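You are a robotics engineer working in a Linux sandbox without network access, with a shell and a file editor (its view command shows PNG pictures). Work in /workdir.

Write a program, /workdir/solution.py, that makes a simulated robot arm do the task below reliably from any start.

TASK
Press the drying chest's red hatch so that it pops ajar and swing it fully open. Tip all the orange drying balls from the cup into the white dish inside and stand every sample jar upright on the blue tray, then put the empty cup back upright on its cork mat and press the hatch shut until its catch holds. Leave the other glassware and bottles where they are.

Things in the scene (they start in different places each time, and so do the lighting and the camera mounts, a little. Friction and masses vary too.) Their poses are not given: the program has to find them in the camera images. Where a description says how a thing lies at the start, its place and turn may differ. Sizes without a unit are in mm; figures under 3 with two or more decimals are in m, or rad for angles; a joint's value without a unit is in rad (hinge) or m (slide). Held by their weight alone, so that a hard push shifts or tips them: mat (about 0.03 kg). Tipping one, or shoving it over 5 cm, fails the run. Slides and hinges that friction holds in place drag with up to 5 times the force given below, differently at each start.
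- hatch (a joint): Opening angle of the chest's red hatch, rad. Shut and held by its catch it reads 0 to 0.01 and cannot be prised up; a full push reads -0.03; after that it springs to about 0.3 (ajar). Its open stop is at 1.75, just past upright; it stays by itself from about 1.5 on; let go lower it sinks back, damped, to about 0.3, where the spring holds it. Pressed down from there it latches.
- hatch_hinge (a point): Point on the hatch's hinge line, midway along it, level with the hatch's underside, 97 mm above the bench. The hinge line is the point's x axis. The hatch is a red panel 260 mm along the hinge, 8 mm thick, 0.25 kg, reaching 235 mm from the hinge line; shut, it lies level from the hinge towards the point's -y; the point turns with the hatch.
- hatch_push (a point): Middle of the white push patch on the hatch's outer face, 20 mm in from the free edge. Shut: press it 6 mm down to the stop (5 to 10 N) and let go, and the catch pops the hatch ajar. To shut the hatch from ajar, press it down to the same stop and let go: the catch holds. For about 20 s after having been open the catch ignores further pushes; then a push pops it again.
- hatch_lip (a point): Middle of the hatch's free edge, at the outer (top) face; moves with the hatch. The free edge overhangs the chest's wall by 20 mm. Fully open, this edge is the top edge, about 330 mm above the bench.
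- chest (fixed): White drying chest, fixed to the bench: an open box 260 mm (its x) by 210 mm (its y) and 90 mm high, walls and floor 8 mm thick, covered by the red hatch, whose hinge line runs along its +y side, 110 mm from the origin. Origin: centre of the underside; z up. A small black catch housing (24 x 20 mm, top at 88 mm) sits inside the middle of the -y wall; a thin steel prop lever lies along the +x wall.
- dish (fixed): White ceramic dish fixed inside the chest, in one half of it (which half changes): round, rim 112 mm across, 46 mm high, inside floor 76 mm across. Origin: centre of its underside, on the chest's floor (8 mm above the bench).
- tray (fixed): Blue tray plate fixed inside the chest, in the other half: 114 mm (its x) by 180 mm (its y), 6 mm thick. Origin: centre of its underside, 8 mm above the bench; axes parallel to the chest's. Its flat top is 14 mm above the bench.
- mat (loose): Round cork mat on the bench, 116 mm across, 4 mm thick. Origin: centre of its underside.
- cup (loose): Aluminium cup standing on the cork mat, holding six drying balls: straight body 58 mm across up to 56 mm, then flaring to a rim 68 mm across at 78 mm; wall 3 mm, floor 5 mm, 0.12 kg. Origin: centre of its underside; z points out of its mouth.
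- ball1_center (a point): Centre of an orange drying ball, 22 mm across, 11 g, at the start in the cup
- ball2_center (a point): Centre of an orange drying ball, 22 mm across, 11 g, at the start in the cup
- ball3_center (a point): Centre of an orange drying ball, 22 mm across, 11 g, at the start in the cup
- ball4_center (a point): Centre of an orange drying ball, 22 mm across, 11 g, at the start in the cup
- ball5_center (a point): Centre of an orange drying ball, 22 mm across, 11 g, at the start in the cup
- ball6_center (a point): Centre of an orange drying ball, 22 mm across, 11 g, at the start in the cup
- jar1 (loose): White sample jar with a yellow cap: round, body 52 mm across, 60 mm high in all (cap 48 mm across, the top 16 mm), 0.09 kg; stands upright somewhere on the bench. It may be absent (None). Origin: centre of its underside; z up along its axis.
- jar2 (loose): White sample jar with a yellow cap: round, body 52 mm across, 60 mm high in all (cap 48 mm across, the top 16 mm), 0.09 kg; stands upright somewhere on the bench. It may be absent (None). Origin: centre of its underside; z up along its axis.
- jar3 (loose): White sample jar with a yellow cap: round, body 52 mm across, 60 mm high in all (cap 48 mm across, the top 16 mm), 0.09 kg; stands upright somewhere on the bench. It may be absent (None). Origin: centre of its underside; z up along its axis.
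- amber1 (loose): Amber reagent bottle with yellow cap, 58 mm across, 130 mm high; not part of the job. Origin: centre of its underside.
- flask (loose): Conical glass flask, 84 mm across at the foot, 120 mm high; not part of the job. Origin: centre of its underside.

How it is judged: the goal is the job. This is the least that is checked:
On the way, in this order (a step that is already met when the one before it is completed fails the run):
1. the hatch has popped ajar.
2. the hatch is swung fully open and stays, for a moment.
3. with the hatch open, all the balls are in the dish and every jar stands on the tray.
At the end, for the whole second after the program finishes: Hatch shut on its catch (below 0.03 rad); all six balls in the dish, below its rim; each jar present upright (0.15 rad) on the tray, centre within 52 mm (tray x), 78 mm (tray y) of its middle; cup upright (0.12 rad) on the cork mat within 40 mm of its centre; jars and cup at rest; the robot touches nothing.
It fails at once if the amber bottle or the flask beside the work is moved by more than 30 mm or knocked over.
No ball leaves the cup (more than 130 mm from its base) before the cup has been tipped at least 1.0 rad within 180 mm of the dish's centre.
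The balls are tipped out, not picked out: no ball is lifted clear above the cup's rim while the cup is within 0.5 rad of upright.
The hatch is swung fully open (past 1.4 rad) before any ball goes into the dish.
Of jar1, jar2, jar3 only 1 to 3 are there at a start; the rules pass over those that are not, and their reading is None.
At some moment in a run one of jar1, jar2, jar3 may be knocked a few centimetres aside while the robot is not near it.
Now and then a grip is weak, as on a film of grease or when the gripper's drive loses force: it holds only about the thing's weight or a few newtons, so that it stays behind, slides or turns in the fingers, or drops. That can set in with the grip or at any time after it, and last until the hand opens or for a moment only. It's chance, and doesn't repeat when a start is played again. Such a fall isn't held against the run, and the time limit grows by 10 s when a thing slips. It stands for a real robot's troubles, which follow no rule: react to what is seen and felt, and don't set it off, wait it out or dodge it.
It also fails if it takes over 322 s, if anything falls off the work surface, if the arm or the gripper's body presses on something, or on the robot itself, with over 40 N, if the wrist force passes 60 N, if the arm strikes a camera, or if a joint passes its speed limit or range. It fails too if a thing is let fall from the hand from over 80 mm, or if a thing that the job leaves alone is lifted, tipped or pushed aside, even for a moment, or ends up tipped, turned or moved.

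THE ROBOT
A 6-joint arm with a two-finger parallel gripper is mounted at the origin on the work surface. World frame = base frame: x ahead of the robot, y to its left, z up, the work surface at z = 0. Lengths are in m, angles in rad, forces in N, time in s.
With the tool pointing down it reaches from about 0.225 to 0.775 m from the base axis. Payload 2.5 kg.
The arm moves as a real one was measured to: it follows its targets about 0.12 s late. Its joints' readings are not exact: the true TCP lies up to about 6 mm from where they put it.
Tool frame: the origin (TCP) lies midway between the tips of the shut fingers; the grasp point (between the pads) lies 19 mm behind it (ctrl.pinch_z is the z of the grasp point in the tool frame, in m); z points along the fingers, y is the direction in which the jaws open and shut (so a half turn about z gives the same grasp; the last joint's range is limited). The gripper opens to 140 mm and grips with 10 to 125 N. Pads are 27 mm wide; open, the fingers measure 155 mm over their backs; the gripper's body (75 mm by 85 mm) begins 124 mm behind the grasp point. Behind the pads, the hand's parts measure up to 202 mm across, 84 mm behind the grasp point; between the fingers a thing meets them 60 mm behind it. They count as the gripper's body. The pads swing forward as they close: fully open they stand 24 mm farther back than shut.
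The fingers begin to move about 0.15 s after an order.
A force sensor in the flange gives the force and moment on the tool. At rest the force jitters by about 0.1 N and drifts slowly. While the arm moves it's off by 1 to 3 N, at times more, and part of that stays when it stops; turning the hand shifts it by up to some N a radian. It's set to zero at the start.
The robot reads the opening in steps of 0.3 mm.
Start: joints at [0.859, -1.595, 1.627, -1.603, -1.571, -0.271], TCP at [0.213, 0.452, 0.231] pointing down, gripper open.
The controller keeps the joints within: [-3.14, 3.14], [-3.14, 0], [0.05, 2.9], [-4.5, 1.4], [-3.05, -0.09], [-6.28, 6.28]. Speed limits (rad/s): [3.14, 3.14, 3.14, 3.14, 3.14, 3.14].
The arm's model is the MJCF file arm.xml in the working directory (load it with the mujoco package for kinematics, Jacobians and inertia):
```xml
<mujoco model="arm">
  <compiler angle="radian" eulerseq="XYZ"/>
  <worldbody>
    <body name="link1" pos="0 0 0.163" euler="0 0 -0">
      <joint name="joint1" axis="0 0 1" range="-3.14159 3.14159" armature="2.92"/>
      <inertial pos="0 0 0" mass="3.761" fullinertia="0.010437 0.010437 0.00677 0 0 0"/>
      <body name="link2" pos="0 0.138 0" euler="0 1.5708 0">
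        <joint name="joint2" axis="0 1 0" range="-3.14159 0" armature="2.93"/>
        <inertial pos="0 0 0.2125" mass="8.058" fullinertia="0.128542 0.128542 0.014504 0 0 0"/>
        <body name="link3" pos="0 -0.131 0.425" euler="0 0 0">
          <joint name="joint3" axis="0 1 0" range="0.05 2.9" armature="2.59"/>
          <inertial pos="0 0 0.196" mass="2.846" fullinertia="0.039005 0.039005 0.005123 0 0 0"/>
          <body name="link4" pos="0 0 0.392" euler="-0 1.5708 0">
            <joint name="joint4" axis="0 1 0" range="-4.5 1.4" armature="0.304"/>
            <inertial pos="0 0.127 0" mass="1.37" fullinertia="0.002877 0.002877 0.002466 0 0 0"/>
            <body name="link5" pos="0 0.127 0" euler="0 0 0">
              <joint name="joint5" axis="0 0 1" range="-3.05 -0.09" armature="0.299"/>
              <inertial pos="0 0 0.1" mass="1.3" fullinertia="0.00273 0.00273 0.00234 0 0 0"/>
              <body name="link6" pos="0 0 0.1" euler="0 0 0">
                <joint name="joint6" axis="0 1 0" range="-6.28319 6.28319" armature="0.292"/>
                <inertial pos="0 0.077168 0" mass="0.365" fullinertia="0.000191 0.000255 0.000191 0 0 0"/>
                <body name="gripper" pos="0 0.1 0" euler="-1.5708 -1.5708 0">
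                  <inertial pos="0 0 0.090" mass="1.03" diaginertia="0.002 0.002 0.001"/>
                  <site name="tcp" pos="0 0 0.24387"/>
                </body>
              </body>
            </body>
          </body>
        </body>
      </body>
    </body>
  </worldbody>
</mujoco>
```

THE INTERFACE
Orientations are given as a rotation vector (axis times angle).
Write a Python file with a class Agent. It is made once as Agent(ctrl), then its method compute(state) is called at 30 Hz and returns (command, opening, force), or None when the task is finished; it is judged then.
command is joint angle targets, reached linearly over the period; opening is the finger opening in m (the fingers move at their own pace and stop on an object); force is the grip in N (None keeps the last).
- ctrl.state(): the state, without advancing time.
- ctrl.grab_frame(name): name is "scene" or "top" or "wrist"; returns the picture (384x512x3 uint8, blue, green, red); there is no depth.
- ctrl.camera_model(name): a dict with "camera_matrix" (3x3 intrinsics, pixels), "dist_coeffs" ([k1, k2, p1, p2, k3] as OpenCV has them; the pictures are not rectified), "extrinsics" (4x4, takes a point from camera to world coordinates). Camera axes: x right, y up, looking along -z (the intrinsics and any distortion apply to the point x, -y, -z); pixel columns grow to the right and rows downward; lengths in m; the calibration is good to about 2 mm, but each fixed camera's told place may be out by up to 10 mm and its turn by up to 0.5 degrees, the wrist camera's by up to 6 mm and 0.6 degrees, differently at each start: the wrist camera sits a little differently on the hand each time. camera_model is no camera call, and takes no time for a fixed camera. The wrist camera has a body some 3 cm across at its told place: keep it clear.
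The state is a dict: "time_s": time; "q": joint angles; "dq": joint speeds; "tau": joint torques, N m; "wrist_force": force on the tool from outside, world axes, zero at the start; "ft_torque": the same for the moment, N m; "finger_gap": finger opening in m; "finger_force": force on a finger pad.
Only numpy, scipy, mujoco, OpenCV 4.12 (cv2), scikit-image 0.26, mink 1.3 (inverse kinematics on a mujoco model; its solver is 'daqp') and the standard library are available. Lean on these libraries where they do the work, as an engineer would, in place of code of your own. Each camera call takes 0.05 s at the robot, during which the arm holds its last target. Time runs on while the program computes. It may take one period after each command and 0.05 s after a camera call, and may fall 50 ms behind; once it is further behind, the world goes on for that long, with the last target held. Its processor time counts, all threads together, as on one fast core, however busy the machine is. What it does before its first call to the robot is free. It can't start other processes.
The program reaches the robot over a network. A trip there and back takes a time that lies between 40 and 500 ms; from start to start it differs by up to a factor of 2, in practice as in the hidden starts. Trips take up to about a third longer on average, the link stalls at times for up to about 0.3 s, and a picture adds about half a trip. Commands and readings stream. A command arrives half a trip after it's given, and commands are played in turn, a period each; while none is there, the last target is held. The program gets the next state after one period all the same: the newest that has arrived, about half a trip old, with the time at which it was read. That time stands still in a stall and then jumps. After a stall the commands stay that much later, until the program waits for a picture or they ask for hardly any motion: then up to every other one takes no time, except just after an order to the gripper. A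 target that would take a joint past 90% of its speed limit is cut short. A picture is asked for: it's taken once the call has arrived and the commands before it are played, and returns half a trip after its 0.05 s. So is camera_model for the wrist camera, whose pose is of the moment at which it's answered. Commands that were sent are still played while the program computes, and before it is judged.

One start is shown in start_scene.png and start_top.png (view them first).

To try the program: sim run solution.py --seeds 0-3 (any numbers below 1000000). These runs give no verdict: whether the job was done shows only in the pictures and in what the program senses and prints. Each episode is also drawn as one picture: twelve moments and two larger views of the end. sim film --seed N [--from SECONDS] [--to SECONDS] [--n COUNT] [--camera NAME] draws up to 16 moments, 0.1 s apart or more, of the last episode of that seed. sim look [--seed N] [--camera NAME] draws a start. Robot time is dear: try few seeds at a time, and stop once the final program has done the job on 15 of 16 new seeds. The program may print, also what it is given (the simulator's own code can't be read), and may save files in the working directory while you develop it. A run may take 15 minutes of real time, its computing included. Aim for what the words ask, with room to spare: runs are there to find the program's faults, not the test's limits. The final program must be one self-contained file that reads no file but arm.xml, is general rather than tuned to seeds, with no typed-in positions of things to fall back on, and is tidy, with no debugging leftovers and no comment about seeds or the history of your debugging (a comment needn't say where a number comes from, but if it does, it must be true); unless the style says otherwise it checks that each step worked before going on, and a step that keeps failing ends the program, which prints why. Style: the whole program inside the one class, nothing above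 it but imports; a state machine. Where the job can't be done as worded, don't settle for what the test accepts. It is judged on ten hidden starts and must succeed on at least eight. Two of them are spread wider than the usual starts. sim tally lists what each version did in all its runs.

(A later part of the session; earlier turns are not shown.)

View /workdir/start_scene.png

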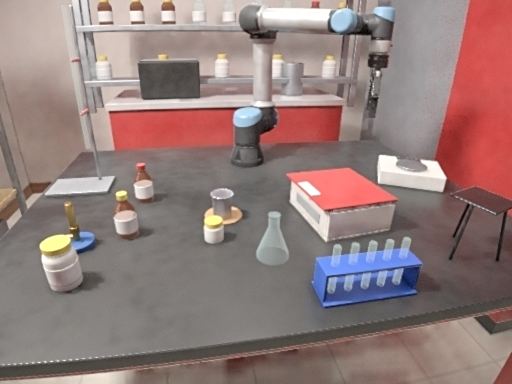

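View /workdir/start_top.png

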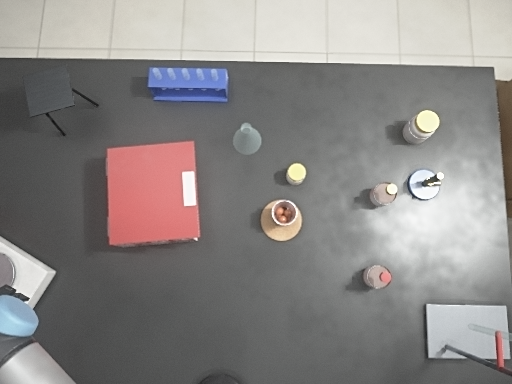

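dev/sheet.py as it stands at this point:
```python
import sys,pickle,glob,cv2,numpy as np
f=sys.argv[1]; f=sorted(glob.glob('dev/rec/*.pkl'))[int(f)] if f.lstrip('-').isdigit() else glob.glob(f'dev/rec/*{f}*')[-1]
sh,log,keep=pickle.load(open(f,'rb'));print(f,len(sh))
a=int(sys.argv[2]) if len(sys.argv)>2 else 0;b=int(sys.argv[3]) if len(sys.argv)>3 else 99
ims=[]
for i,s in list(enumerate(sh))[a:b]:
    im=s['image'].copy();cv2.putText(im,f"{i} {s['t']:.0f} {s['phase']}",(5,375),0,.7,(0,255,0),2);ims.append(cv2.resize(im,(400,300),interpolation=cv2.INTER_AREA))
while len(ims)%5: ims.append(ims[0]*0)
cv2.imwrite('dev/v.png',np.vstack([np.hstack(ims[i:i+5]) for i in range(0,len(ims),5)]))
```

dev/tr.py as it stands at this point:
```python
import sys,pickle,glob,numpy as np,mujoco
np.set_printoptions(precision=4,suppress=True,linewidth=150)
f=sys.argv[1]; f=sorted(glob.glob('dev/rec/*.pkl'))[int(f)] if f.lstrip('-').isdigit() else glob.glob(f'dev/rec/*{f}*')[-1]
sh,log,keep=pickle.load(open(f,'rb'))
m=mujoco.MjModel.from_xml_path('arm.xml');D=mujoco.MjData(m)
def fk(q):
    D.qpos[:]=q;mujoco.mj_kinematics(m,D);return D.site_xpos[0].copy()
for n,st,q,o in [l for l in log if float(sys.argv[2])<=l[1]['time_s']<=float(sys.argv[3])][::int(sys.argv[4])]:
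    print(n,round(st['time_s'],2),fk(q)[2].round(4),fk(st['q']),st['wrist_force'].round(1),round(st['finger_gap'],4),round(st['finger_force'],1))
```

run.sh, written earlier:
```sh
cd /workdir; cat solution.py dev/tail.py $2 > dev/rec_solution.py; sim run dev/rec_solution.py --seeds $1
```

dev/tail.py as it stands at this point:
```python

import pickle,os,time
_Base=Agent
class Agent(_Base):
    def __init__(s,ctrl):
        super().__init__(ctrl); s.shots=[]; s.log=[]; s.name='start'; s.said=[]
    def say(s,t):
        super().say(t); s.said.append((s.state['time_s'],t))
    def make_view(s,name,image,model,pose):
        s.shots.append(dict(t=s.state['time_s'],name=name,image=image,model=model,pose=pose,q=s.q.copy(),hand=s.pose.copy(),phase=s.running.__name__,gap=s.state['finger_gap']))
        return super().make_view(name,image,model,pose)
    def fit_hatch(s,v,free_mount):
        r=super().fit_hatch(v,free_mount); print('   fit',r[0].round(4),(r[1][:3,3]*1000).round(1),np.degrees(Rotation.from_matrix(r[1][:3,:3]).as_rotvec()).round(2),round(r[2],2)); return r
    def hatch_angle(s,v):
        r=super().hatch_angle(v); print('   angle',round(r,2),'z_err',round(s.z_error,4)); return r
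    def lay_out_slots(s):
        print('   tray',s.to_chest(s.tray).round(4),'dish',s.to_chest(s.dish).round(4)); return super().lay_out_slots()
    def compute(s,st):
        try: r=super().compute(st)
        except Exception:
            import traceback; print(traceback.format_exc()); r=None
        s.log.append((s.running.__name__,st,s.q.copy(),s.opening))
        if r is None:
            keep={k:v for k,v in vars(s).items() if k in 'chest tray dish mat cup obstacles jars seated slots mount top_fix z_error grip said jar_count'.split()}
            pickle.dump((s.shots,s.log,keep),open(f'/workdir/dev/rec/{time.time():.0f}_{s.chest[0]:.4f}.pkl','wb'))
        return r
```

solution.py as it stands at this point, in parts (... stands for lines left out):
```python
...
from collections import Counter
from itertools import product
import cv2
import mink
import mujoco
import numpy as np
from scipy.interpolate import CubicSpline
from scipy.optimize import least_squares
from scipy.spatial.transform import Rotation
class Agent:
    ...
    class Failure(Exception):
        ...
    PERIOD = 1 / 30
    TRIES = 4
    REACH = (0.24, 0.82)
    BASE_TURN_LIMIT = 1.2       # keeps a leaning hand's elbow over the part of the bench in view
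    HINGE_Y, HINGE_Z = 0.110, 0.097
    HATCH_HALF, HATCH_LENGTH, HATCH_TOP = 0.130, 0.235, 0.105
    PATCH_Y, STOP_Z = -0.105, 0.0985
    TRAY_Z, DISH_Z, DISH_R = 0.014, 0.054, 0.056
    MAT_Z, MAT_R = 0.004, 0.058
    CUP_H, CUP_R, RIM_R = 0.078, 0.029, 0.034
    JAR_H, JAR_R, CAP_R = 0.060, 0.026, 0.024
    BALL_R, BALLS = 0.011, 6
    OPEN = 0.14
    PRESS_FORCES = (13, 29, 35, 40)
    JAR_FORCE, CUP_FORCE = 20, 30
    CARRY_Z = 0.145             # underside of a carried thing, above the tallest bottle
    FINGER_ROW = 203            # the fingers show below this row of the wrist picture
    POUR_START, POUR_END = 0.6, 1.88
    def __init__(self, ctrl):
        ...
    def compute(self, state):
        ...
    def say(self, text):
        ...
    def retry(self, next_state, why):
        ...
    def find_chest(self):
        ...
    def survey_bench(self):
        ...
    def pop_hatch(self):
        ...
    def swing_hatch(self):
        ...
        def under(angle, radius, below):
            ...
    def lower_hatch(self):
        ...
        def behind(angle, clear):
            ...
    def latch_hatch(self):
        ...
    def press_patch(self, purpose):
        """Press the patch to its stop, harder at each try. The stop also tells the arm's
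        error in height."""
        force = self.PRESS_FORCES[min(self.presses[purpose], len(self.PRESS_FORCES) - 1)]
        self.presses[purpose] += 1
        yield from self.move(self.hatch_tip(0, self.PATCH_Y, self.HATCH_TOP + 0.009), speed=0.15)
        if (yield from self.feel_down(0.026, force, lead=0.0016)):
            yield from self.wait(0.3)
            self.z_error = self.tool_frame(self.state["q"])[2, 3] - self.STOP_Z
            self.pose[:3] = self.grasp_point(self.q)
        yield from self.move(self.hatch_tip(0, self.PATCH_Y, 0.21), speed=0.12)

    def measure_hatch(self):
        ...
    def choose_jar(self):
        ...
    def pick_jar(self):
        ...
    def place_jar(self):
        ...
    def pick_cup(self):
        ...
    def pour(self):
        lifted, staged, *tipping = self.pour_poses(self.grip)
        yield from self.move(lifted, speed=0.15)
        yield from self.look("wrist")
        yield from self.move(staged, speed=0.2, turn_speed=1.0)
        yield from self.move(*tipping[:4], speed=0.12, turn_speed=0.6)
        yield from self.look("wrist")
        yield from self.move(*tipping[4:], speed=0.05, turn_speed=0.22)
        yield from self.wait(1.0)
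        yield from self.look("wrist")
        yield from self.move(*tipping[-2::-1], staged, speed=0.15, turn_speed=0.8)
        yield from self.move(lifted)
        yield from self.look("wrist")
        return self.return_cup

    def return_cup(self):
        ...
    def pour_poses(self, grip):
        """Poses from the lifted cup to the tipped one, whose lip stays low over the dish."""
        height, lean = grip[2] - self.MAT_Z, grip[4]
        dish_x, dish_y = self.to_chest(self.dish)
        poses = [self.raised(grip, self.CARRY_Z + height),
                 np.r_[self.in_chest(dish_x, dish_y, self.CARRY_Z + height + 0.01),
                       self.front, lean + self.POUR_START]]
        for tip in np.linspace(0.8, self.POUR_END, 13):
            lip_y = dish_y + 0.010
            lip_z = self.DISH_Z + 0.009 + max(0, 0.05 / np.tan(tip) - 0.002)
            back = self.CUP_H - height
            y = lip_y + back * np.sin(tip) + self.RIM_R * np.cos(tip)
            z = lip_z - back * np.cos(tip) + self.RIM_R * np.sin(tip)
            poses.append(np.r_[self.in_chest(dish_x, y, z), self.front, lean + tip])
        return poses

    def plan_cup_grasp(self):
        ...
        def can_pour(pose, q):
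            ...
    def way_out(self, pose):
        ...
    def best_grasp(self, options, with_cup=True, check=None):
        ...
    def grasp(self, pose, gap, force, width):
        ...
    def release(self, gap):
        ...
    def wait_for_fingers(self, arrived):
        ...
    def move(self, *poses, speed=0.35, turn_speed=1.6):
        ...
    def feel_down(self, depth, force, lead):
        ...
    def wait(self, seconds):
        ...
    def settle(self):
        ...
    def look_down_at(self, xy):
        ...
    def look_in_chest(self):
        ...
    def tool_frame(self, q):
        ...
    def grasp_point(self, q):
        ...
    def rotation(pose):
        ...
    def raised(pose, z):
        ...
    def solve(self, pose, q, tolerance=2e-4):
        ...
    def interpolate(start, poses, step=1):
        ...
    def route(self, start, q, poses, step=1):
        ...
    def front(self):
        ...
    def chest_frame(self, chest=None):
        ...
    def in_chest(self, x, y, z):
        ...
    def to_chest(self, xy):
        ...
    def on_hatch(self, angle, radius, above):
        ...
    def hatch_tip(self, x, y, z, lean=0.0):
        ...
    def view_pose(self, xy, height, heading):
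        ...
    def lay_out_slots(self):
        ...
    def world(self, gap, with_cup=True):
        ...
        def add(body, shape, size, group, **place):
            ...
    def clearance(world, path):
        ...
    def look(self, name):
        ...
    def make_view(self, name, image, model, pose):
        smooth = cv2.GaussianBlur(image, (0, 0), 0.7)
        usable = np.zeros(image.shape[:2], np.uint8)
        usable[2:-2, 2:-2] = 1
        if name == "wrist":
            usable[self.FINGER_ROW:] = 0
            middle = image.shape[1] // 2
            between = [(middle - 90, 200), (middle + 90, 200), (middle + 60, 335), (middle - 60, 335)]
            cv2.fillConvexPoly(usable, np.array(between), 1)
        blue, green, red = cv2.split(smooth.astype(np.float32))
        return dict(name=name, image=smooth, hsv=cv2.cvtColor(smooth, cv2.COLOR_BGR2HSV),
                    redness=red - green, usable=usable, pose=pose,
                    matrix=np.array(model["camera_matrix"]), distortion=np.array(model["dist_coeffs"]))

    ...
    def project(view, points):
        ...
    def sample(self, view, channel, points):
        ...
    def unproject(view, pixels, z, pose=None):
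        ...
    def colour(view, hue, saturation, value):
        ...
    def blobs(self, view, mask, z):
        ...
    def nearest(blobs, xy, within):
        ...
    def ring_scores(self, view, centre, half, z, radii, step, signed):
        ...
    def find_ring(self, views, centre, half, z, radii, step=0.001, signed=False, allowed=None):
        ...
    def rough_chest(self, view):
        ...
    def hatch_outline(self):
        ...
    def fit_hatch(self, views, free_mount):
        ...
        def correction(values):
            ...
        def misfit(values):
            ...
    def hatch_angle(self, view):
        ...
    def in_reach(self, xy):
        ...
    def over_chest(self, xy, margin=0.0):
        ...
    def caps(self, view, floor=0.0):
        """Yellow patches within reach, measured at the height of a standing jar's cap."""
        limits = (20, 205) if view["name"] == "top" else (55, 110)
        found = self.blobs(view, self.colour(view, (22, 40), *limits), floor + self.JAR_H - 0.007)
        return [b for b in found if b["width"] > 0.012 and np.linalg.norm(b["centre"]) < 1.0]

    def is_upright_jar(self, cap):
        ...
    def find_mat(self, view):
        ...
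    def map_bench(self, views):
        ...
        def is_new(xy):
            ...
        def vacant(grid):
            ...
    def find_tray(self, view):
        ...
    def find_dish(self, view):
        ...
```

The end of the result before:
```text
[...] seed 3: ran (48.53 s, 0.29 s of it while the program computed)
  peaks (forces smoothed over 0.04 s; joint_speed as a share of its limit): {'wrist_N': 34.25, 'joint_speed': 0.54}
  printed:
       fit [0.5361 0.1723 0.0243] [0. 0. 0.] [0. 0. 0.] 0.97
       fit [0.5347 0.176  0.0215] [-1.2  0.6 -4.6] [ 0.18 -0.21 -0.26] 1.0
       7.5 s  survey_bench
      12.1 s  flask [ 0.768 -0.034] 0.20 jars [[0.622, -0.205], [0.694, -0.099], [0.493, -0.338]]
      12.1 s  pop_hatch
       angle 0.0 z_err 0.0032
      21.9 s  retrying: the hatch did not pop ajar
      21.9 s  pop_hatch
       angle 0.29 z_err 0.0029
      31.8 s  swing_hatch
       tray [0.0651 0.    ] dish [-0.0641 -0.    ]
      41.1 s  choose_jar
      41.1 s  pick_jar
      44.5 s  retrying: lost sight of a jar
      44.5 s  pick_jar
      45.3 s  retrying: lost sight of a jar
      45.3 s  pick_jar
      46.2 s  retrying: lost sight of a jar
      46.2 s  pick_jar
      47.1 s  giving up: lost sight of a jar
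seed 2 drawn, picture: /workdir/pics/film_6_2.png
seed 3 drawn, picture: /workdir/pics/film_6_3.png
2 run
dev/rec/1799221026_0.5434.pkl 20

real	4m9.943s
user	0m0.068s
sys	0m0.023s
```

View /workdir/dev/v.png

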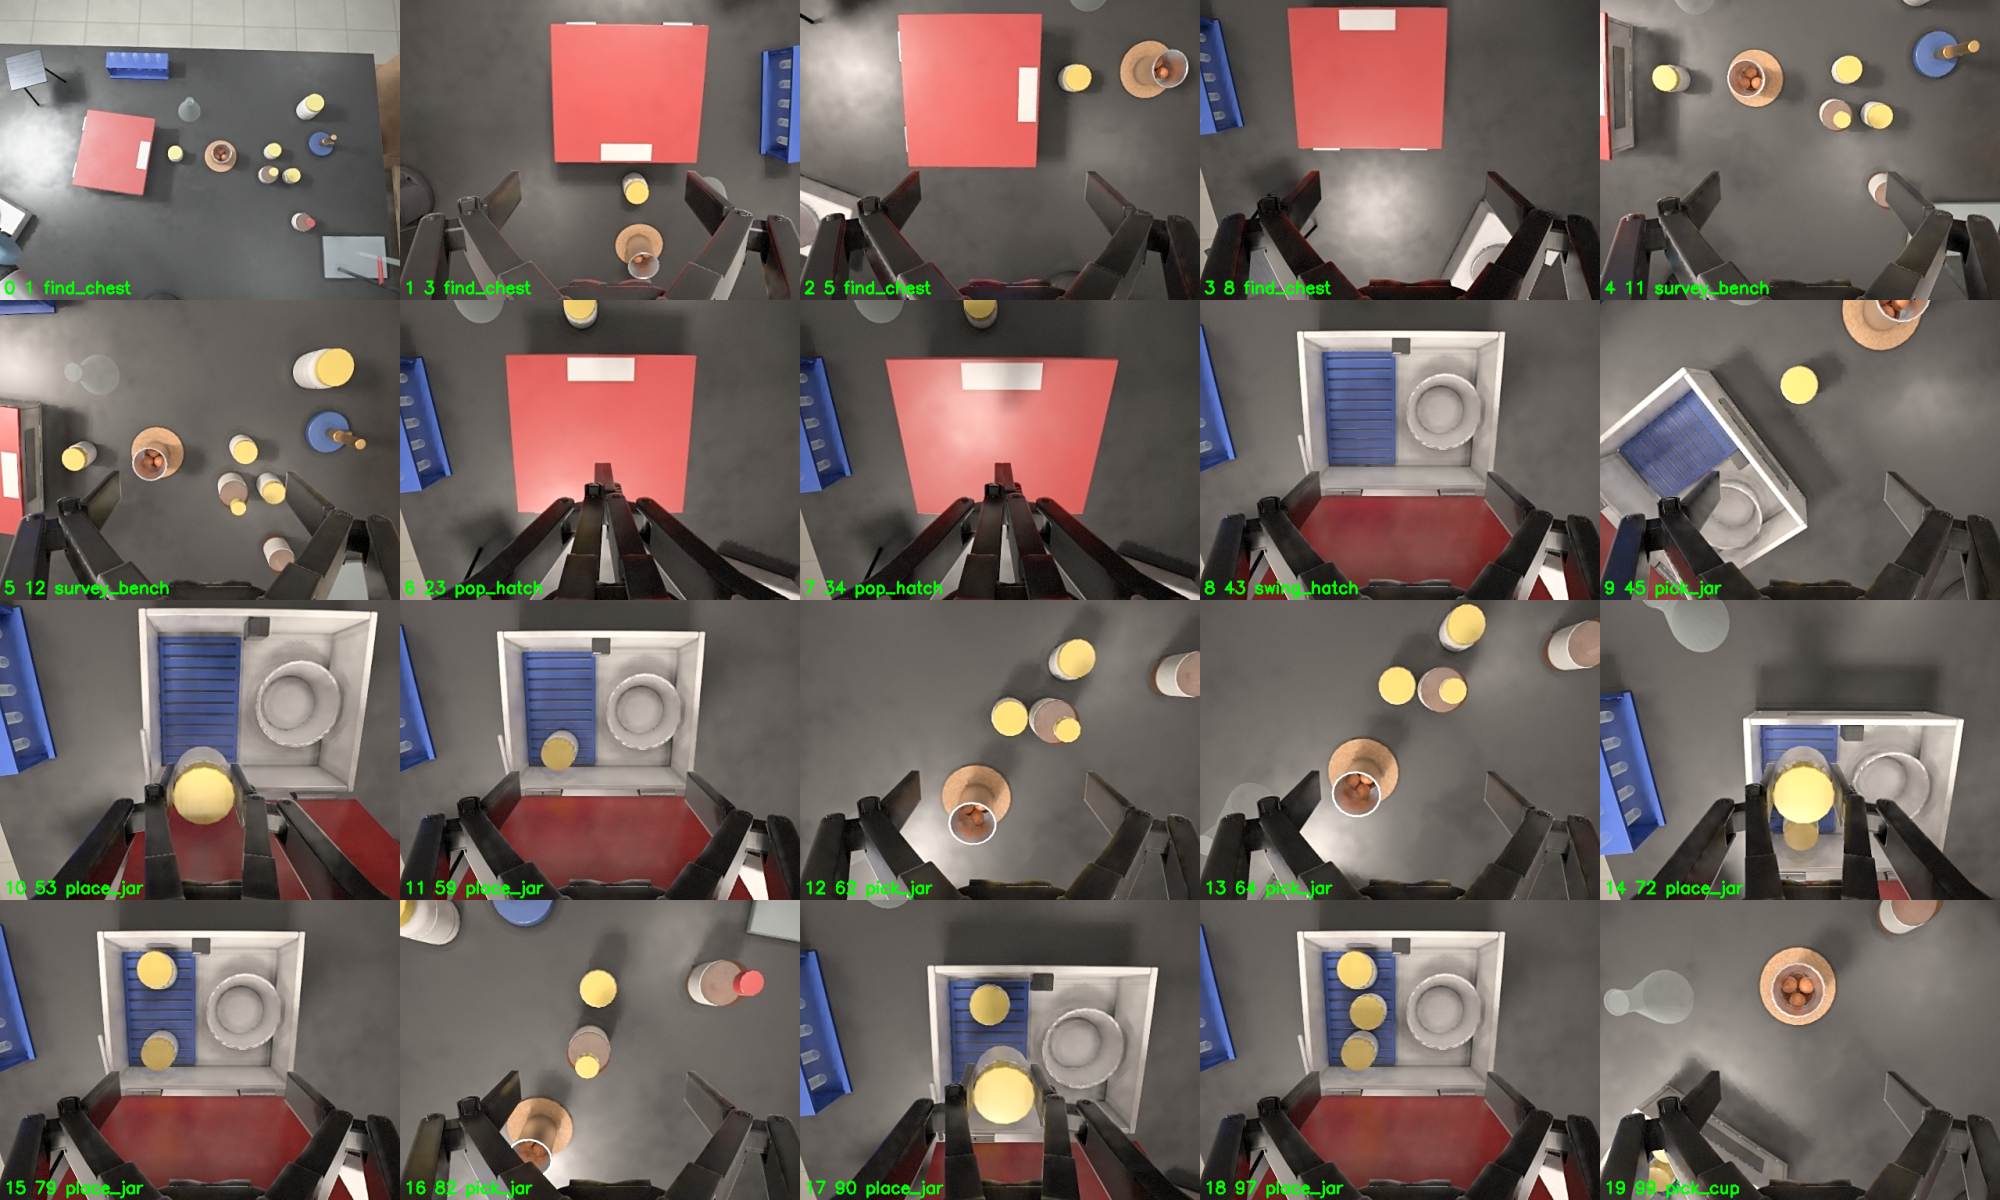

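```bash
cd /workdir; cat > dev/load.py <<'E'
import sys,pickle,glob,numpy as np,cv2,time,types
sys.path.insert(0,'.')
from solution import Agent
np.set_printoptions(precision=3,suppress=True,linewidth=170)
def load(f):
    f=sorted(glob.glob('dev/rec/*.pkl'))[f] if isinstance(f,int) else glob.glob(f'dev/rec/*{f}*')[-1]
    sh,log,keep=pickle.load(open(f,'rb'))
    a=Agent(types.SimpleNamespace(pinch_z=-.0188));a.state=log[-1][1]
    for k,v in keep.items(): setattr(a,k,v)
    a.q=sh[-1]['q'];a.pose=sh[-1]['hand']
    V=[a.make_view(s['name'],s['image'],s['model'],s['pose']) for s in sh]
    return a,sh,V,log
E
cat > dev/e.py <<'E'
from load import *
import mujoco
a,sh,V,log=load('0.5434')
print(a.cup,a.mat,np.array(a.obstacles))
def worst(w,path):
    m,d=w;best=(1,)
    for i,q in enumerate(path):
        d.qpos[:]=q;mujoco.mj_kinematics(m,d);mujoco.mj_collision(m,d)
        for c in d.contact:
            if c.dist<best[0]: best=(round(c.dist,4),i,len(path),c.geom1,c.geom2,m.geom_pos[c.geom1],m.geom_pos[c.geom2])
    return best
w=a.world(.086,False)
for turn in range(-180,181,30):
    pose=np.r_[a.cup,.039,a.front+np.radians(turn),-np.radians(55)]
    back,above=a.way_out(pose); st=a.route(a.pose,a.q,[above],step=4)
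    if st is None: print(turn,'nostart');continue
    p=a.route(above,st[-1],[back,pose])
    if p is None: print(turn,'nopath');continue
    pp=a.route(pose,p[-1],a.pour_poses(pose))
    print(turn,p[-1],worst(w,p)[:5],None if pp is None else worst(a.world(.058,False),pp))
a,sh,V,log=load('0.5347')
print(a.caps(V[-1])); h=V[-1]['hsv'];print(h[110,256])
E
python dev/e.py; python dev/sheet.py 0.5347 0 10
```

View /workdir/dev/v.png

```text
[ 0.546 -0.188] [ 0.549 -0.192] [[ 0.477 -0.357  0.031  0.132]
 [ 0.725 -0.507  0.045  0.132]
 [ 0.316 -0.474  0.033  0.132]
 [ 0.591 -0.558  0.045  0.14 ]
 [ 0.593 -0.558  0.045  0.14 ]
 [ 0.595 -0.557  0.045  0.14 ]
 [ 0.596 -0.556  0.045  0.14 ]
 [ 0.598 -0.556  0.045  0.14 ]
 [ 0.888  0.059  0.061  0.14 ]
 [ 0.888  0.092  0.061  0.14 ]
 [ 0.888  0.124  0.061  0.14 ]
 [ 0.888  0.157  0.061  0.14 ]
 [ 0.888  0.189  0.061  0.14 ]
 [ 0.717 -0.075  0.043  0.025]
 [ 0.717 -0.075  0.036  0.05 ]
 [ 0.717 -0.075  0.027  0.08 ]
 [ 0.717 -0.075  0.018  0.122]]
-180 [-0.92  -0.906  1.435 -1.305 -0.96   3.654] (-0.0265, 7, 8, 0, 32) (-0.0265, 0, 44, 0, 32, array([ 0.477, -0.357,  0.069]), array([0.  , 0.  , 0.05]))
-150 nostart
-120 nostart
-90 nostart
-60 nostart
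-30 [-0.157 -0.865  1.406 -1.519 -2.377  2.323] (-0.0083, 7, 8, 38, 28) (-0.0083, 0, 39, 38, 28, array([ 0.081, -0.005,  0.021]), array([0.   , 0.   , 0.196]))
0 [-0.101 -1.042  1.906 -2.4   -2.53   1.613] (0.0211, 0, 8, 38, 28) (-0.0066, 26, 39, 31, 26, array([0.  , 0.03, 0.  ]), array([0.56 , 0.308, 0.216]))
30 [-0.176 -1.059  2.268 -3.439 -2.329  0.725] (1,) (-0.0066, 26, 39, 31, 26, array([0.  , 0.03, 0.  ]), array([0.56 , 0.308, 0.216]))
60 [-0.493 -1.071  2.525 -3.979 -1.698  0.09 ] (1,) (-0.0066, 26, 39, 31, 26, array([0.  , 0.03, 0.  ]), array([0.56 , 0.308, 0.216]))
90 [-0.932 -1.133  2.599 -3.816 -0.938 -0.539] (1,) (-0.0066, 26, 39, 31, 26, array([0.  , 0.03, 0.  ]), array([0.56 , 0.308, 0.216]))
120 [-1.096 -1.273  2.388 -2.795 -0.615 -1.437] (0.0204, 4, 8, 0, 33) (-0.0066, 26, 39, 31, 26, array([0.  , 0.03, 0.  ]), array([0.56 , 0.308, 0.216]))
150 [-1.048 -1.154  1.931 -1.84  -0.716 -2.205] (-0.0273, 6, 8, 0, 32) (-0.0273, 0, 41, 0, 32, array([ 0.477, -0.357,  0.069]), array([0.  , 0.  , 0.05]))
180 [-0.92  -0.906  1.435 -1.305 -0.96  -2.629] (-0.0265, 7, 8, 0, 32) (-0.0265, 0, 44, 0, 32, array([ 0.477, -0.357,  0.069]), array([0.  , 0.  , 0.05]))
[]
[ 21 130 255]
dev/rec/1799220886_0.5347.pkl 14
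```

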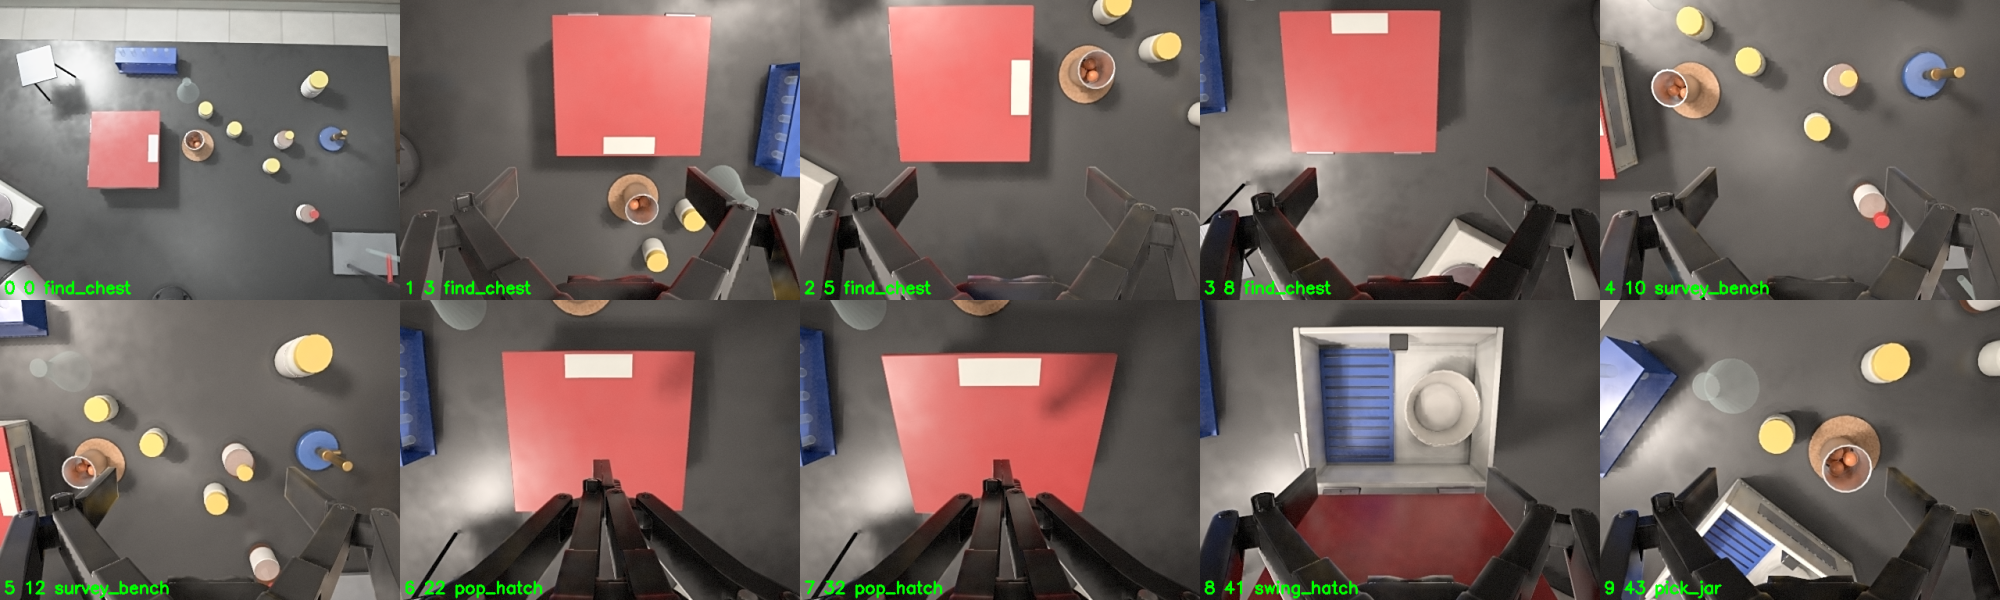

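```bash
cd /workdir; python - <<'E'
s=open('solution.py').read()
s=s.replace('''        smooth = cv2.GaussianBlur(image, (0, 0), 0.7)
''','''        smooth = cv2.GaussianBlur(image, (0, 0), 0.7)
        _, saturation, value = cv2.split(cv2.cvtColor(smooth, cv2.COLOR_BGR2HSV))
        grey = np.array(cv2.mean(smooth, np.uint8((saturation < 60) & (value > 40) & (value < 230)))[:3]) + 1
        smooth = cv2.transform(smooth, np.diag(grey.mean() / grey))
''')
s=s.replace("np.linspace(0.8, self.POUR_END, 13)","np.linspace(1.0, self.POUR_END, 12)").replace("self.in_chest(dish_x, dish_y, self.CARRY_Z + height + 0.01)","self.in_chest(dish_x, dish_y - 0.02, self.CARRY_Z + height)")
s=s.replace("tipping[:4]","tipping[:2]").replace("tipping[4:]","tipping[2:]")
s=s.replace("self.hatch_tip(0, self.PATCH_Y, self.HATCH_TOP + 0.009)","self.hatch_tip(0.03, self.PATCH_Y, self.HATCH_TOP + 0.011)").replace("self.hatch_tip(0, self.PATCH_Y, 0.21)","self.hatch_tip(0.03, self.PATCH_Y, 0.21)")
s=s.replace("(22, 40), *limits","(20, 40), *limits")
open('solution.py','w').write(s)
s=open('dev/tail.py').read()
s=s.replace("        s.log.append(","""        if s.held_gap is None: s.ref=None
        else:
            now=(st['finger_gap'],st['finger_force'])
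            if s.ref is None or abs(now[0]-s.ref[0])>.001 or abs(now[1]-s.ref[1])>.3*max(s.ref[1],5):
                print(f"   grip {st['time_s']:.1f} gap {now[0]:.4f} F {now[1]:.1f}"); s.ref=now
        s.log.append(""")
open('dev/tail.py','w').write(s)
E
cat > dev/e.py <<'E'
from load import *
for f in ['0.5347','0.5434','0.5620']:
  a,sh,V,log=load(f)
  for v in V[:20:2]:
    m=a.colour(v,(8,40),30,100)
    print(f,v['name'],[(round(b['width']*1e3),*v['hsv'][int(b['pixel'][1]),int(b['pixel'][0])].tolist()) for b in a.caps(v)])
a,sh,V,log=load('0.5434'); t=time.time();print(a.plan_cup_grasp(),time.time()-t)
E
python dev/e.py && bash dev/run.sh 6-7; python dev/sheet.py -1 8
```

View /workdir/dev/v.png

```text
0.5347 top [(47, 26, 86, 244), (28, 26, 84, 246), (45, 27, 78, 246), (49, 27, 72, 247), (63, 26, 94, 242)]
0.5347 wrist [(52, 24, 113, 242)]
0.5347 wrist [(49, 26, 105, 242), (33, 26, 107, 242), (51, 29, 95, 242), (49, 30, 79, 243)]
0.5347 wrist []
0.5347 wrist []
0.5347 wrist [(49, 23, 118, 244)]
0.5347 wrist [(49, 23, 118, 244)]
0.5434 top [(44, 26, 95, 239), (27, 27, 84, 244), (47, 29, 72, 245), (45, 27, 87, 243), (64, 27, 90, 240)]
0.5434 wrist [(51, 24, 120, 240)]
0.5434 wrist [(36, 28, 100, 242), (51, 26, 107, 242), (51, 32, 77, 248), (50, 28, 107, 242)]
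0.5434 wrist []
0.5434 wrist []
0.5434 wrist [(89, 24, 89, 243)]
0.5434 wrist [(37, 25, 116, 242), (50, 26, 113, 242), (50, 24, 104, 242)]
0.5434 wrist [(103, 34, 73, 253)]
0.5434 wrist [(35, 28, 99, 243), (50, 26, 109, 243)]
0.5434 wrist [(50, 23, 112, 182), (49, 23, 119, 178), (50, 25, 117, 241)]
0.5620 top [(48, 31, 61, 246), (49, 31, 56, 247), (14, 23, 69, 243), (33, 30, 62, 247), (48, 31, 50, 247), (67, 30, 71, 245)]
0.5620 wrist []
0.5620 wrist [(48, 32, 98, 250), (49, 31, 102, 247), (20, 20, 117, 198), (37, 29, 106, 243)]
0.5620 wrist [(50, 26, 119, 197)]
0.5620 wrist [(50, 26, 121, 196)]
  99.3 s  grasp [ 0.546 -0.188  0.039 -1.434 -0.96 ] gap 0.086 room 0.025
(array([ 0.546, -0.188,  0.039, -1.434, -0.96 ]), 0.086) 0.41701769828796387
seed 6: ran (113.42 s, 0.54 s of it while the program computed)
  peaks (forces smoothed over 0.04 s; joint_speed as a share of its limit): {'wrist_N': 33.48, 'joint_speed': 0.54}
  printed:
       fit [ 0.5527  0.1803 -0.033 ] [0. 0. 0.] [0. 0. 0.] 1.0
       fit [ 0.5574  0.1819 -0.04  ] [-2.4  2.3 -5.5] [ 0.1  -0.09 -0.31] 1.0
       7.6 s  survey_bench
      12.1 s  flask [ 0.739 -0.133] 0.39 jars [[0.697, 0.017]]
      12.1 s  pop_hatch
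       angle 0.0 z_err 0.0035
      22.6 s  retrying: the hatch did not pop ajar
      22.6 s  pop_hatch
       angle 0.29 z_err 0.0032
      33.4 s  swing_hatch
       tray [ 0.065  -0.0002] dish [-0.064  0.   ]
      42.7 s  choose_jar
      42.7 s  pick_jar
      44.8 s  grasp [ 0.699  0.014  0.032 -1.611  0.   ] gap 0.08 room 0.025
      49.3 s  place_jar
       grip 49.3 gap 0.0509 F 20.3
       grip 49.7 gap 0.0514 F 9.0
       grip 49.8 gap 0.0503 F 25.7
      58.2 s  choose_jar
      58.2 s  pick_cup
      60.5 s  grasp [ 0.497 -0.19   0.039 -1.349 -0.96 ] gap 0.086 room 0.025
      65.2 s  pour
       grip 65.2 gap 0.0562 F 31.9
      84.4 s  return_cup
      94.5 s  lower_hatch
     101.3 s  latch_hatch
       angle 0.0 z_err 0.0035
     112.0 s  done
seed 7: ran (112.44 s, 0.54 s of it while the program computed)
  peaks (forces smoothed over 0.04 s; joint_speed as a share of its limit): {'wrist_N': 36.02, 'joint_speed': 0.53}
  printed:
       fit [ 0.5584  0.2115 -0.0745] [0. 0. 0.] [0. 0. 0.] 1.0
       fit [ 0.5617  0.212  -0.0877] [ 1.9 -0.6 -3.8] [ 0.5   0.27 -0.64] 1.0
       7.2 s  survey_bench
      11.9 s  flask [ 0.707 -0.059] 0.29 jars [[0.53, -0.271]]
      11.9 s  pop_hatch
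       angle 0.0 z_err 0.0035
      21.7 s  retrying: the hatch did not pop ajar
      21.7 s  pop_hatch
       angle 0.29 z_err 0.0032
      31.9 s  swing_hatch
       tray [-0.0634  0.0007] dish [0.0644 0.0001]
      41.1 s  choose_jar
      41.1 s  pick_jar
      45.1 s  grasp [ 0.476 -0.256  0.032 -1.659  0.   ] gap 0.08 room 0.025
      49.1 s  place_jar
       grip 49.1 gap 0.0509 F 19.8
      59.2 s  choose_jar
      59.2 s  pick_cup
      61.4 s  grasp [ 0.54  -0.119  0.039 -1.135 -0.96 ] gap 0.086 room 0.025
      66.0 s  pour
       grip 66.0 gap 0.0556 F 31.3
      84.7 s  return_cup
      94.2 s  lower_hatch
     101.1 s  latch_hatch
       angle 0.0 z_err 0.0035
     111.0 s  done
seed 6 drawn, picture: /workdir/pics/film_8_6.png
seed 7 drawn, picture: /workdir/pics/film_8_7.png
2 run
dev/rec/1799221393_0.5617.pkl 21
```

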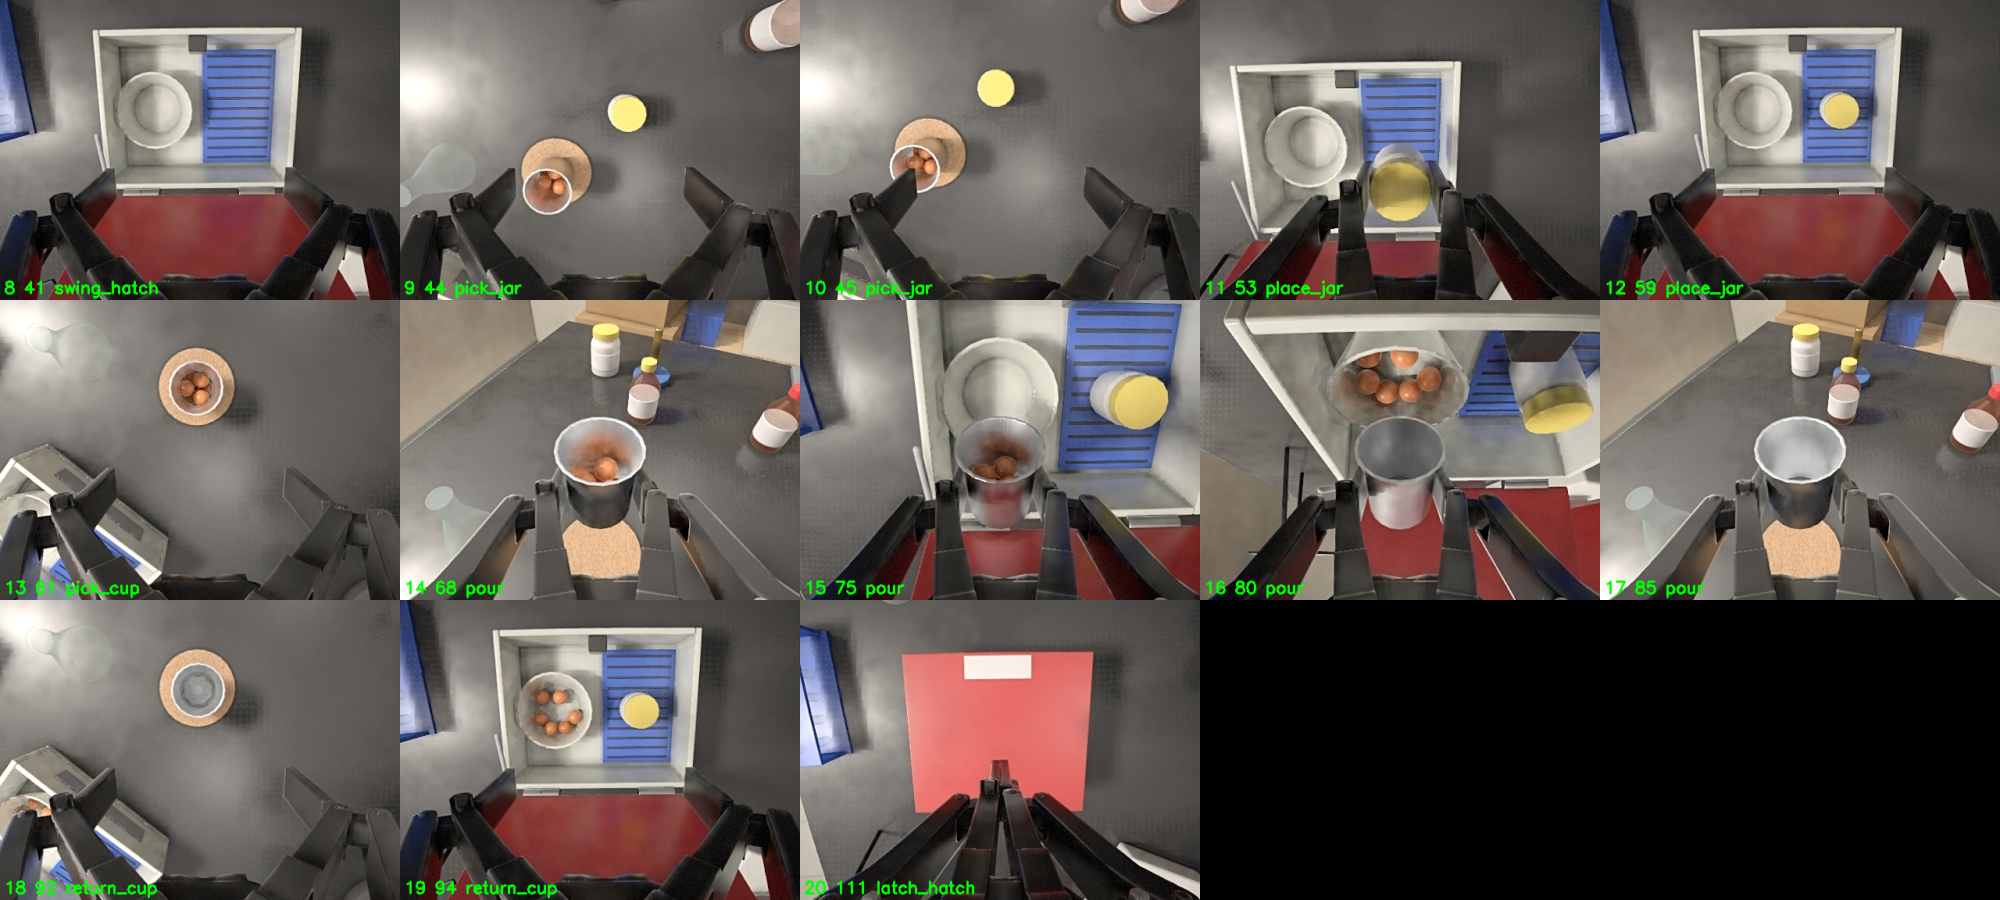

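```bash
cd /workdir; python dev/tr.py 0.5574 48.9 50.3 1 | cut -c1-100; python dev/tr.py 0.5574 53 57 4|cut -c1-100; sim film --seed 7 --from 75 --to 80 --n 8 --camera wrist
```

```text
pick_jar 48.9 0.0164 [0.6986 0.014  0.0164] [-1.5 -5.1  0.2] 0.0681 0.0
pick_jar 48.93 0.0164 [0.6986 0.014  0.0164] [-1.2 -5.2  0. ] 0.0596 0.0
pick_jar 49.0 0.0164 [0.6988 0.014  0.0166] [-2.1 -4.9  0.4] 0.0509 20.3
pick_jar 49.03 0.0164 [0.6988 0.014  0.0166] [-1.5 -5.1  1.8] 0.0509 20.3
pick_jar 49.07 0.0164 [0.6987 0.014  0.0166] [-1.4 -4.9  1.8] 0.0509 20.3
pick_jar 49.11 0.0164 [0.6987 0.014  0.0166] [-1.6 -5.   1.9] 0.0509 20.3
pick_jar 49.13 0.0164 [0.6987 0.014  0.0166] [-1.7 -4.8  1.9] 0.0509 20.3
pick_jar 49.17 0.0164 [0.6987 0.014  0.0166] [-1.3 -5.1  2. ] 0.0509 20.3
pick_jar 49.2 0.0164 [0.6987 0.014  0.0166] [-1.4 -5.2  2. ] 0.0509 20.3
pick_jar 49.23 0.0164 [0.6987 0.014  0.0166] [-1.5 -4.9  1.9] 0.0509 20.3
place_jar 49.26 0.0164 [0.6987 0.014  0.0166] [-1.3 -5.   1.8] 0.0509 20.3
place_jar 49.27 0.0164 [0.6987 0.014  0.0166] [-1.5 -5.1  1.9] 0.0509 20.3
place_jar 49.3 0.0166 [0.6987 0.014  0.0166] [-1.5 -5.1  1.8] 0.0509 20.3
place_jar 49.37 0.017 [0.6987 0.014  0.0166] [-1.3 -5.1  1.9] 0.0509 20.3
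place_jar 49.38 0.0178 [0.6987 0.014  0.0166] [-1.4 -5.   1.6] 0.0509 20.3
place_jar 49.4 0.0192 [0.6987 0.014  0.0166] [-1.4 -4.8  1.7] 0.0509 20.3
place_jar 49.43 0.0213 [0.6987 0.014  0.0166] [-1.4 -4.7  1.8] 0.0509 20.3
place_jar 49.48 0.0241 [0.6987 0.014  0.0166] [-1.4 -5.   1.8] 0.0509 20.3
place_jar 49.51 0.0278 [0.6987 0.014  0.0166] [-1.4 -5.   1.7] 0.0509 20.3
place_jar 49.57 0.0323 [0.6987 0.014  0.0166] [-0.8 -5.3  0.6] 0.0509 20.3
place_jar 49.6 0.0376 [0.6987 0.014  0.0167] [-1.4 -5.2 -0.9] 0.0509 20.2
place_jar 49.63 0.0433 [0.6985 0.014  0.0168] [-1.4 -5.  -1.8] 0.0509 20.1
place_jar 49.66 0.0495 [0.6984 0.014  0.0171] [-1.4 -5.3 -1.7] 0.0509 20.1
place_jar 49.69 0.0559 [0.6984 0.014  0.018 ] [-1.8 -5.7 -1.7] 0.0509 20.1
place_jar 49.73 0.0625 [0.6983 0.014  0.0198] [-2.  -5.1 -1.5] 0.0514 9.0
place_jar 49.77 0.0691 [0.6983 0.014  0.0219] [-2.1 -5.5 -2.2] 0.0503 25.7
place_jar 49.78 0.0757 [0.6982 0.014  0.0233] [-1.9 -5.4 -2.1] 0.0503 25.7
place_jar 49.82 0.0823 [0.6982 0.014  0.0266] [-1.6 -5.4 -2.2] 0.0503 25.7
place_jar 49.87 0.0889 [0.6983 0.014  0.0328] [-0.4 -5.3 -2.3] 0.0503 25.7
place_jar 49.9 0.0955 [0.6983 0.014  0.0378] [-1.4 -4.7 -2.4] 0.0503 25.7
place_jar 49.93 0.1021 [0.6984 0.014  0.0434] [-0.7 -6.3 -2.1] 0.0503 25.7
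place_jar 49.97 0.1086 [0.6984 0.014  0.0494] [-1.1 -5.  -2.5] 0.0503 25.7
place_jar 50.0 0.1152 [0.6985 0.014  0.0556] [-1.2 -5.5 -1.5] 0.0503 25.7
place_jar 50.02 0.1218 [0.6986 0.014  0.0604] [-0.1 -5.4 -1.7] 0.0503 25.7
place_jar 50.06 0.1282 [0.6987 0.014  0.0666] [-0.6 -5.  -1.5] 0.0503 25.7
place_jar 50.08 0.1344 [0.6987 0.014  0.0711] [-1.4 -5.1 -1.4] 0.0503 25.7
place_jar 50.12 0.1402 [0.6986 0.014  0.0773] [-1.7 -5.3 -1.8] 0.0503 25.7
place_jar 50.17 0.1454 [0.6986 0.014  0.0868] [-1.4 -5.  -1.6] 0.0503 25.7
place_jar 50.2 0.1499 [0.6986 0.014  0.0932] [-1.5 -5.4 -1.6] 0.0503 25.7
place_jar 50.23 0.1536 [0.6987 0.014  0.0981] [-2.  -4.8 -1.5] 0.0503 25.7
place_jar 50.26 0.1565 [0.6987 0.014  0.1047] [-1.5 -4.7 -1.4] 0.0503 25.7
place_jar 50.3 0.1586 [0.6987 0.014  0.1129] [-0.9 -5.4 -1.3] 0.0503 25.7
place_jar 53.01 0.0741 [0.6183 0.1793 0.1204] [-0.8 -4.7 -0.9] 0.0503 25.7
place_jar 53.12 0.0552 [0.6183 0.1793 0.1035] [-1.  -5.3 -0.7] 0.0503 25.7
place_jar 53.25 0.0411 [0.6183 0.1793 0.0853] [-1.  -5.7 -0.8] 0.0503 25.7
place_jar 53.41 0.0358 [0.6183 0.1793 0.0624] [-1.2 -5.  -1. ] 0.0503 25.7
place_jar 53.55 0.0354 [0.6181 0.1793 0.0455] [-1.6 -5.3 -0.9] 0.0503 25.7
place_jar 53.69 0.0354 [0.6181 0.1792 0.0371] [-1.5 -5.7 -0.5] 0.0503 25.7
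place_jar 53.81 0.0354 [0.6181 0.1793 0.0354] [-1.6 -5.6 -1. ] 0.0503 25.7
place_jar 53.96 0.0354 [0.6182 0.1793 0.0353] [-1.2 -5.7 -0.9] 0.0503 25.7
place_jar 54.08 0.0348 [0.6182 0.1793 0.0353] [-1.2 -5.3 -1. ] 0.0503 25.7
place_jar 54.23 0.034 [0.6182 0.1793 0.0353] [-1.3 -5.5 -0.8] 0.0503 25.7
place_jar 54.37 0.0336 [0.6182 0.1793 0.0349] [-1.1 -5.6 -0.9] 0.0503 25.7
place_jar 54.47 0.0329 [0.6182 0.1793 0.0342] [-1.4 -5.5 -0.7] 0.0503 25.7
place_jar 54.62 0.0323 [0.6182 0.1793 0.0336] [-1.3 -5.6 -0.8] 0.0503 25.7
place_jar 54.76 0.0316 [0.6182 0.1793 0.0329] [-1.3 -5.6 -0.7] 0.0503 25.7
place_jar 54.88 0.0313 [0.6183 0.1793 0.0326] [-2.5 -5.9  3.6] 0.0503 26.1
place_jar 55.02 0.0313 [0.6186 0.1793 0.0324] [-4.3 -6.2  9.3] 0.0503 26.5
place_jar 55.15 0.0313 [0.6187 0.1793 0.0324] [-5.5 -6.3 13. ] 0.0503 26.7
place_jar 55.28 0.0313 [0.6183 0.1793 0.0315] [-1.2 -5.5 -0.2] 0.0639 0.0
place_jar 55.42 0.0313 [0.6183 0.1793 0.0313] [-1.  -5.7  0.1] 0.0639 0.0
place_jar 55.54 0.0313 [0.6183 0.1793 0.0313] [-1.1 -5.4  0.1] 0.0639 0.0
place_jar 55.7 0.0327 [0.6183 0.1793 0.0313] [-0.9 -5.7  0.1] 0.0639 0.0
place_jar 55.79 0.0426 [0.6183 0.1793 0.0313] [-1.1 -5.6  0.2] 0.0639 0.0
place_jar 55.95 0.0639 [0.6182 0.1793 0.0321] [-1.2 -5.2 -0.1] 0.0639 0.0
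place_jar 56.08 0.0896 [0.618  0.1792 0.0383] [-1.6 -5.1 -0.9] 0.0639 0.0
place_jar 56.2 0.1155 [0.6182 0.1793 0.0538] [-1.  -6.2 -0. ] 0.0639 0.0
place_jar 56.35 0.1387 [0.6185 0.1793 0.078 ] [-0.7 -5.7  0.5] 0.0639 0.0
place_jar 56.48 0.1516 [0.6183 0.1793 0.0991] [-1.5 -5.4  0.4] 0.0639 0.0
place_jar 56.63 0.1543 [0.6185 0.1793 0.1283] [-1.  -5.8  0.4] 0.0639 0.0
place_jar 56.73 0.1544 [0.6186 0.1793 0.1427] [-0.2 -5.1  0.8] 0.0639 0.0
place_jar 56.88 0.157 [0.6185 0.1793 0.1528] [-0.8 -5.4  0.8] 0.0639 0.0
picture: /workdir/pics/part_1_7.png
```

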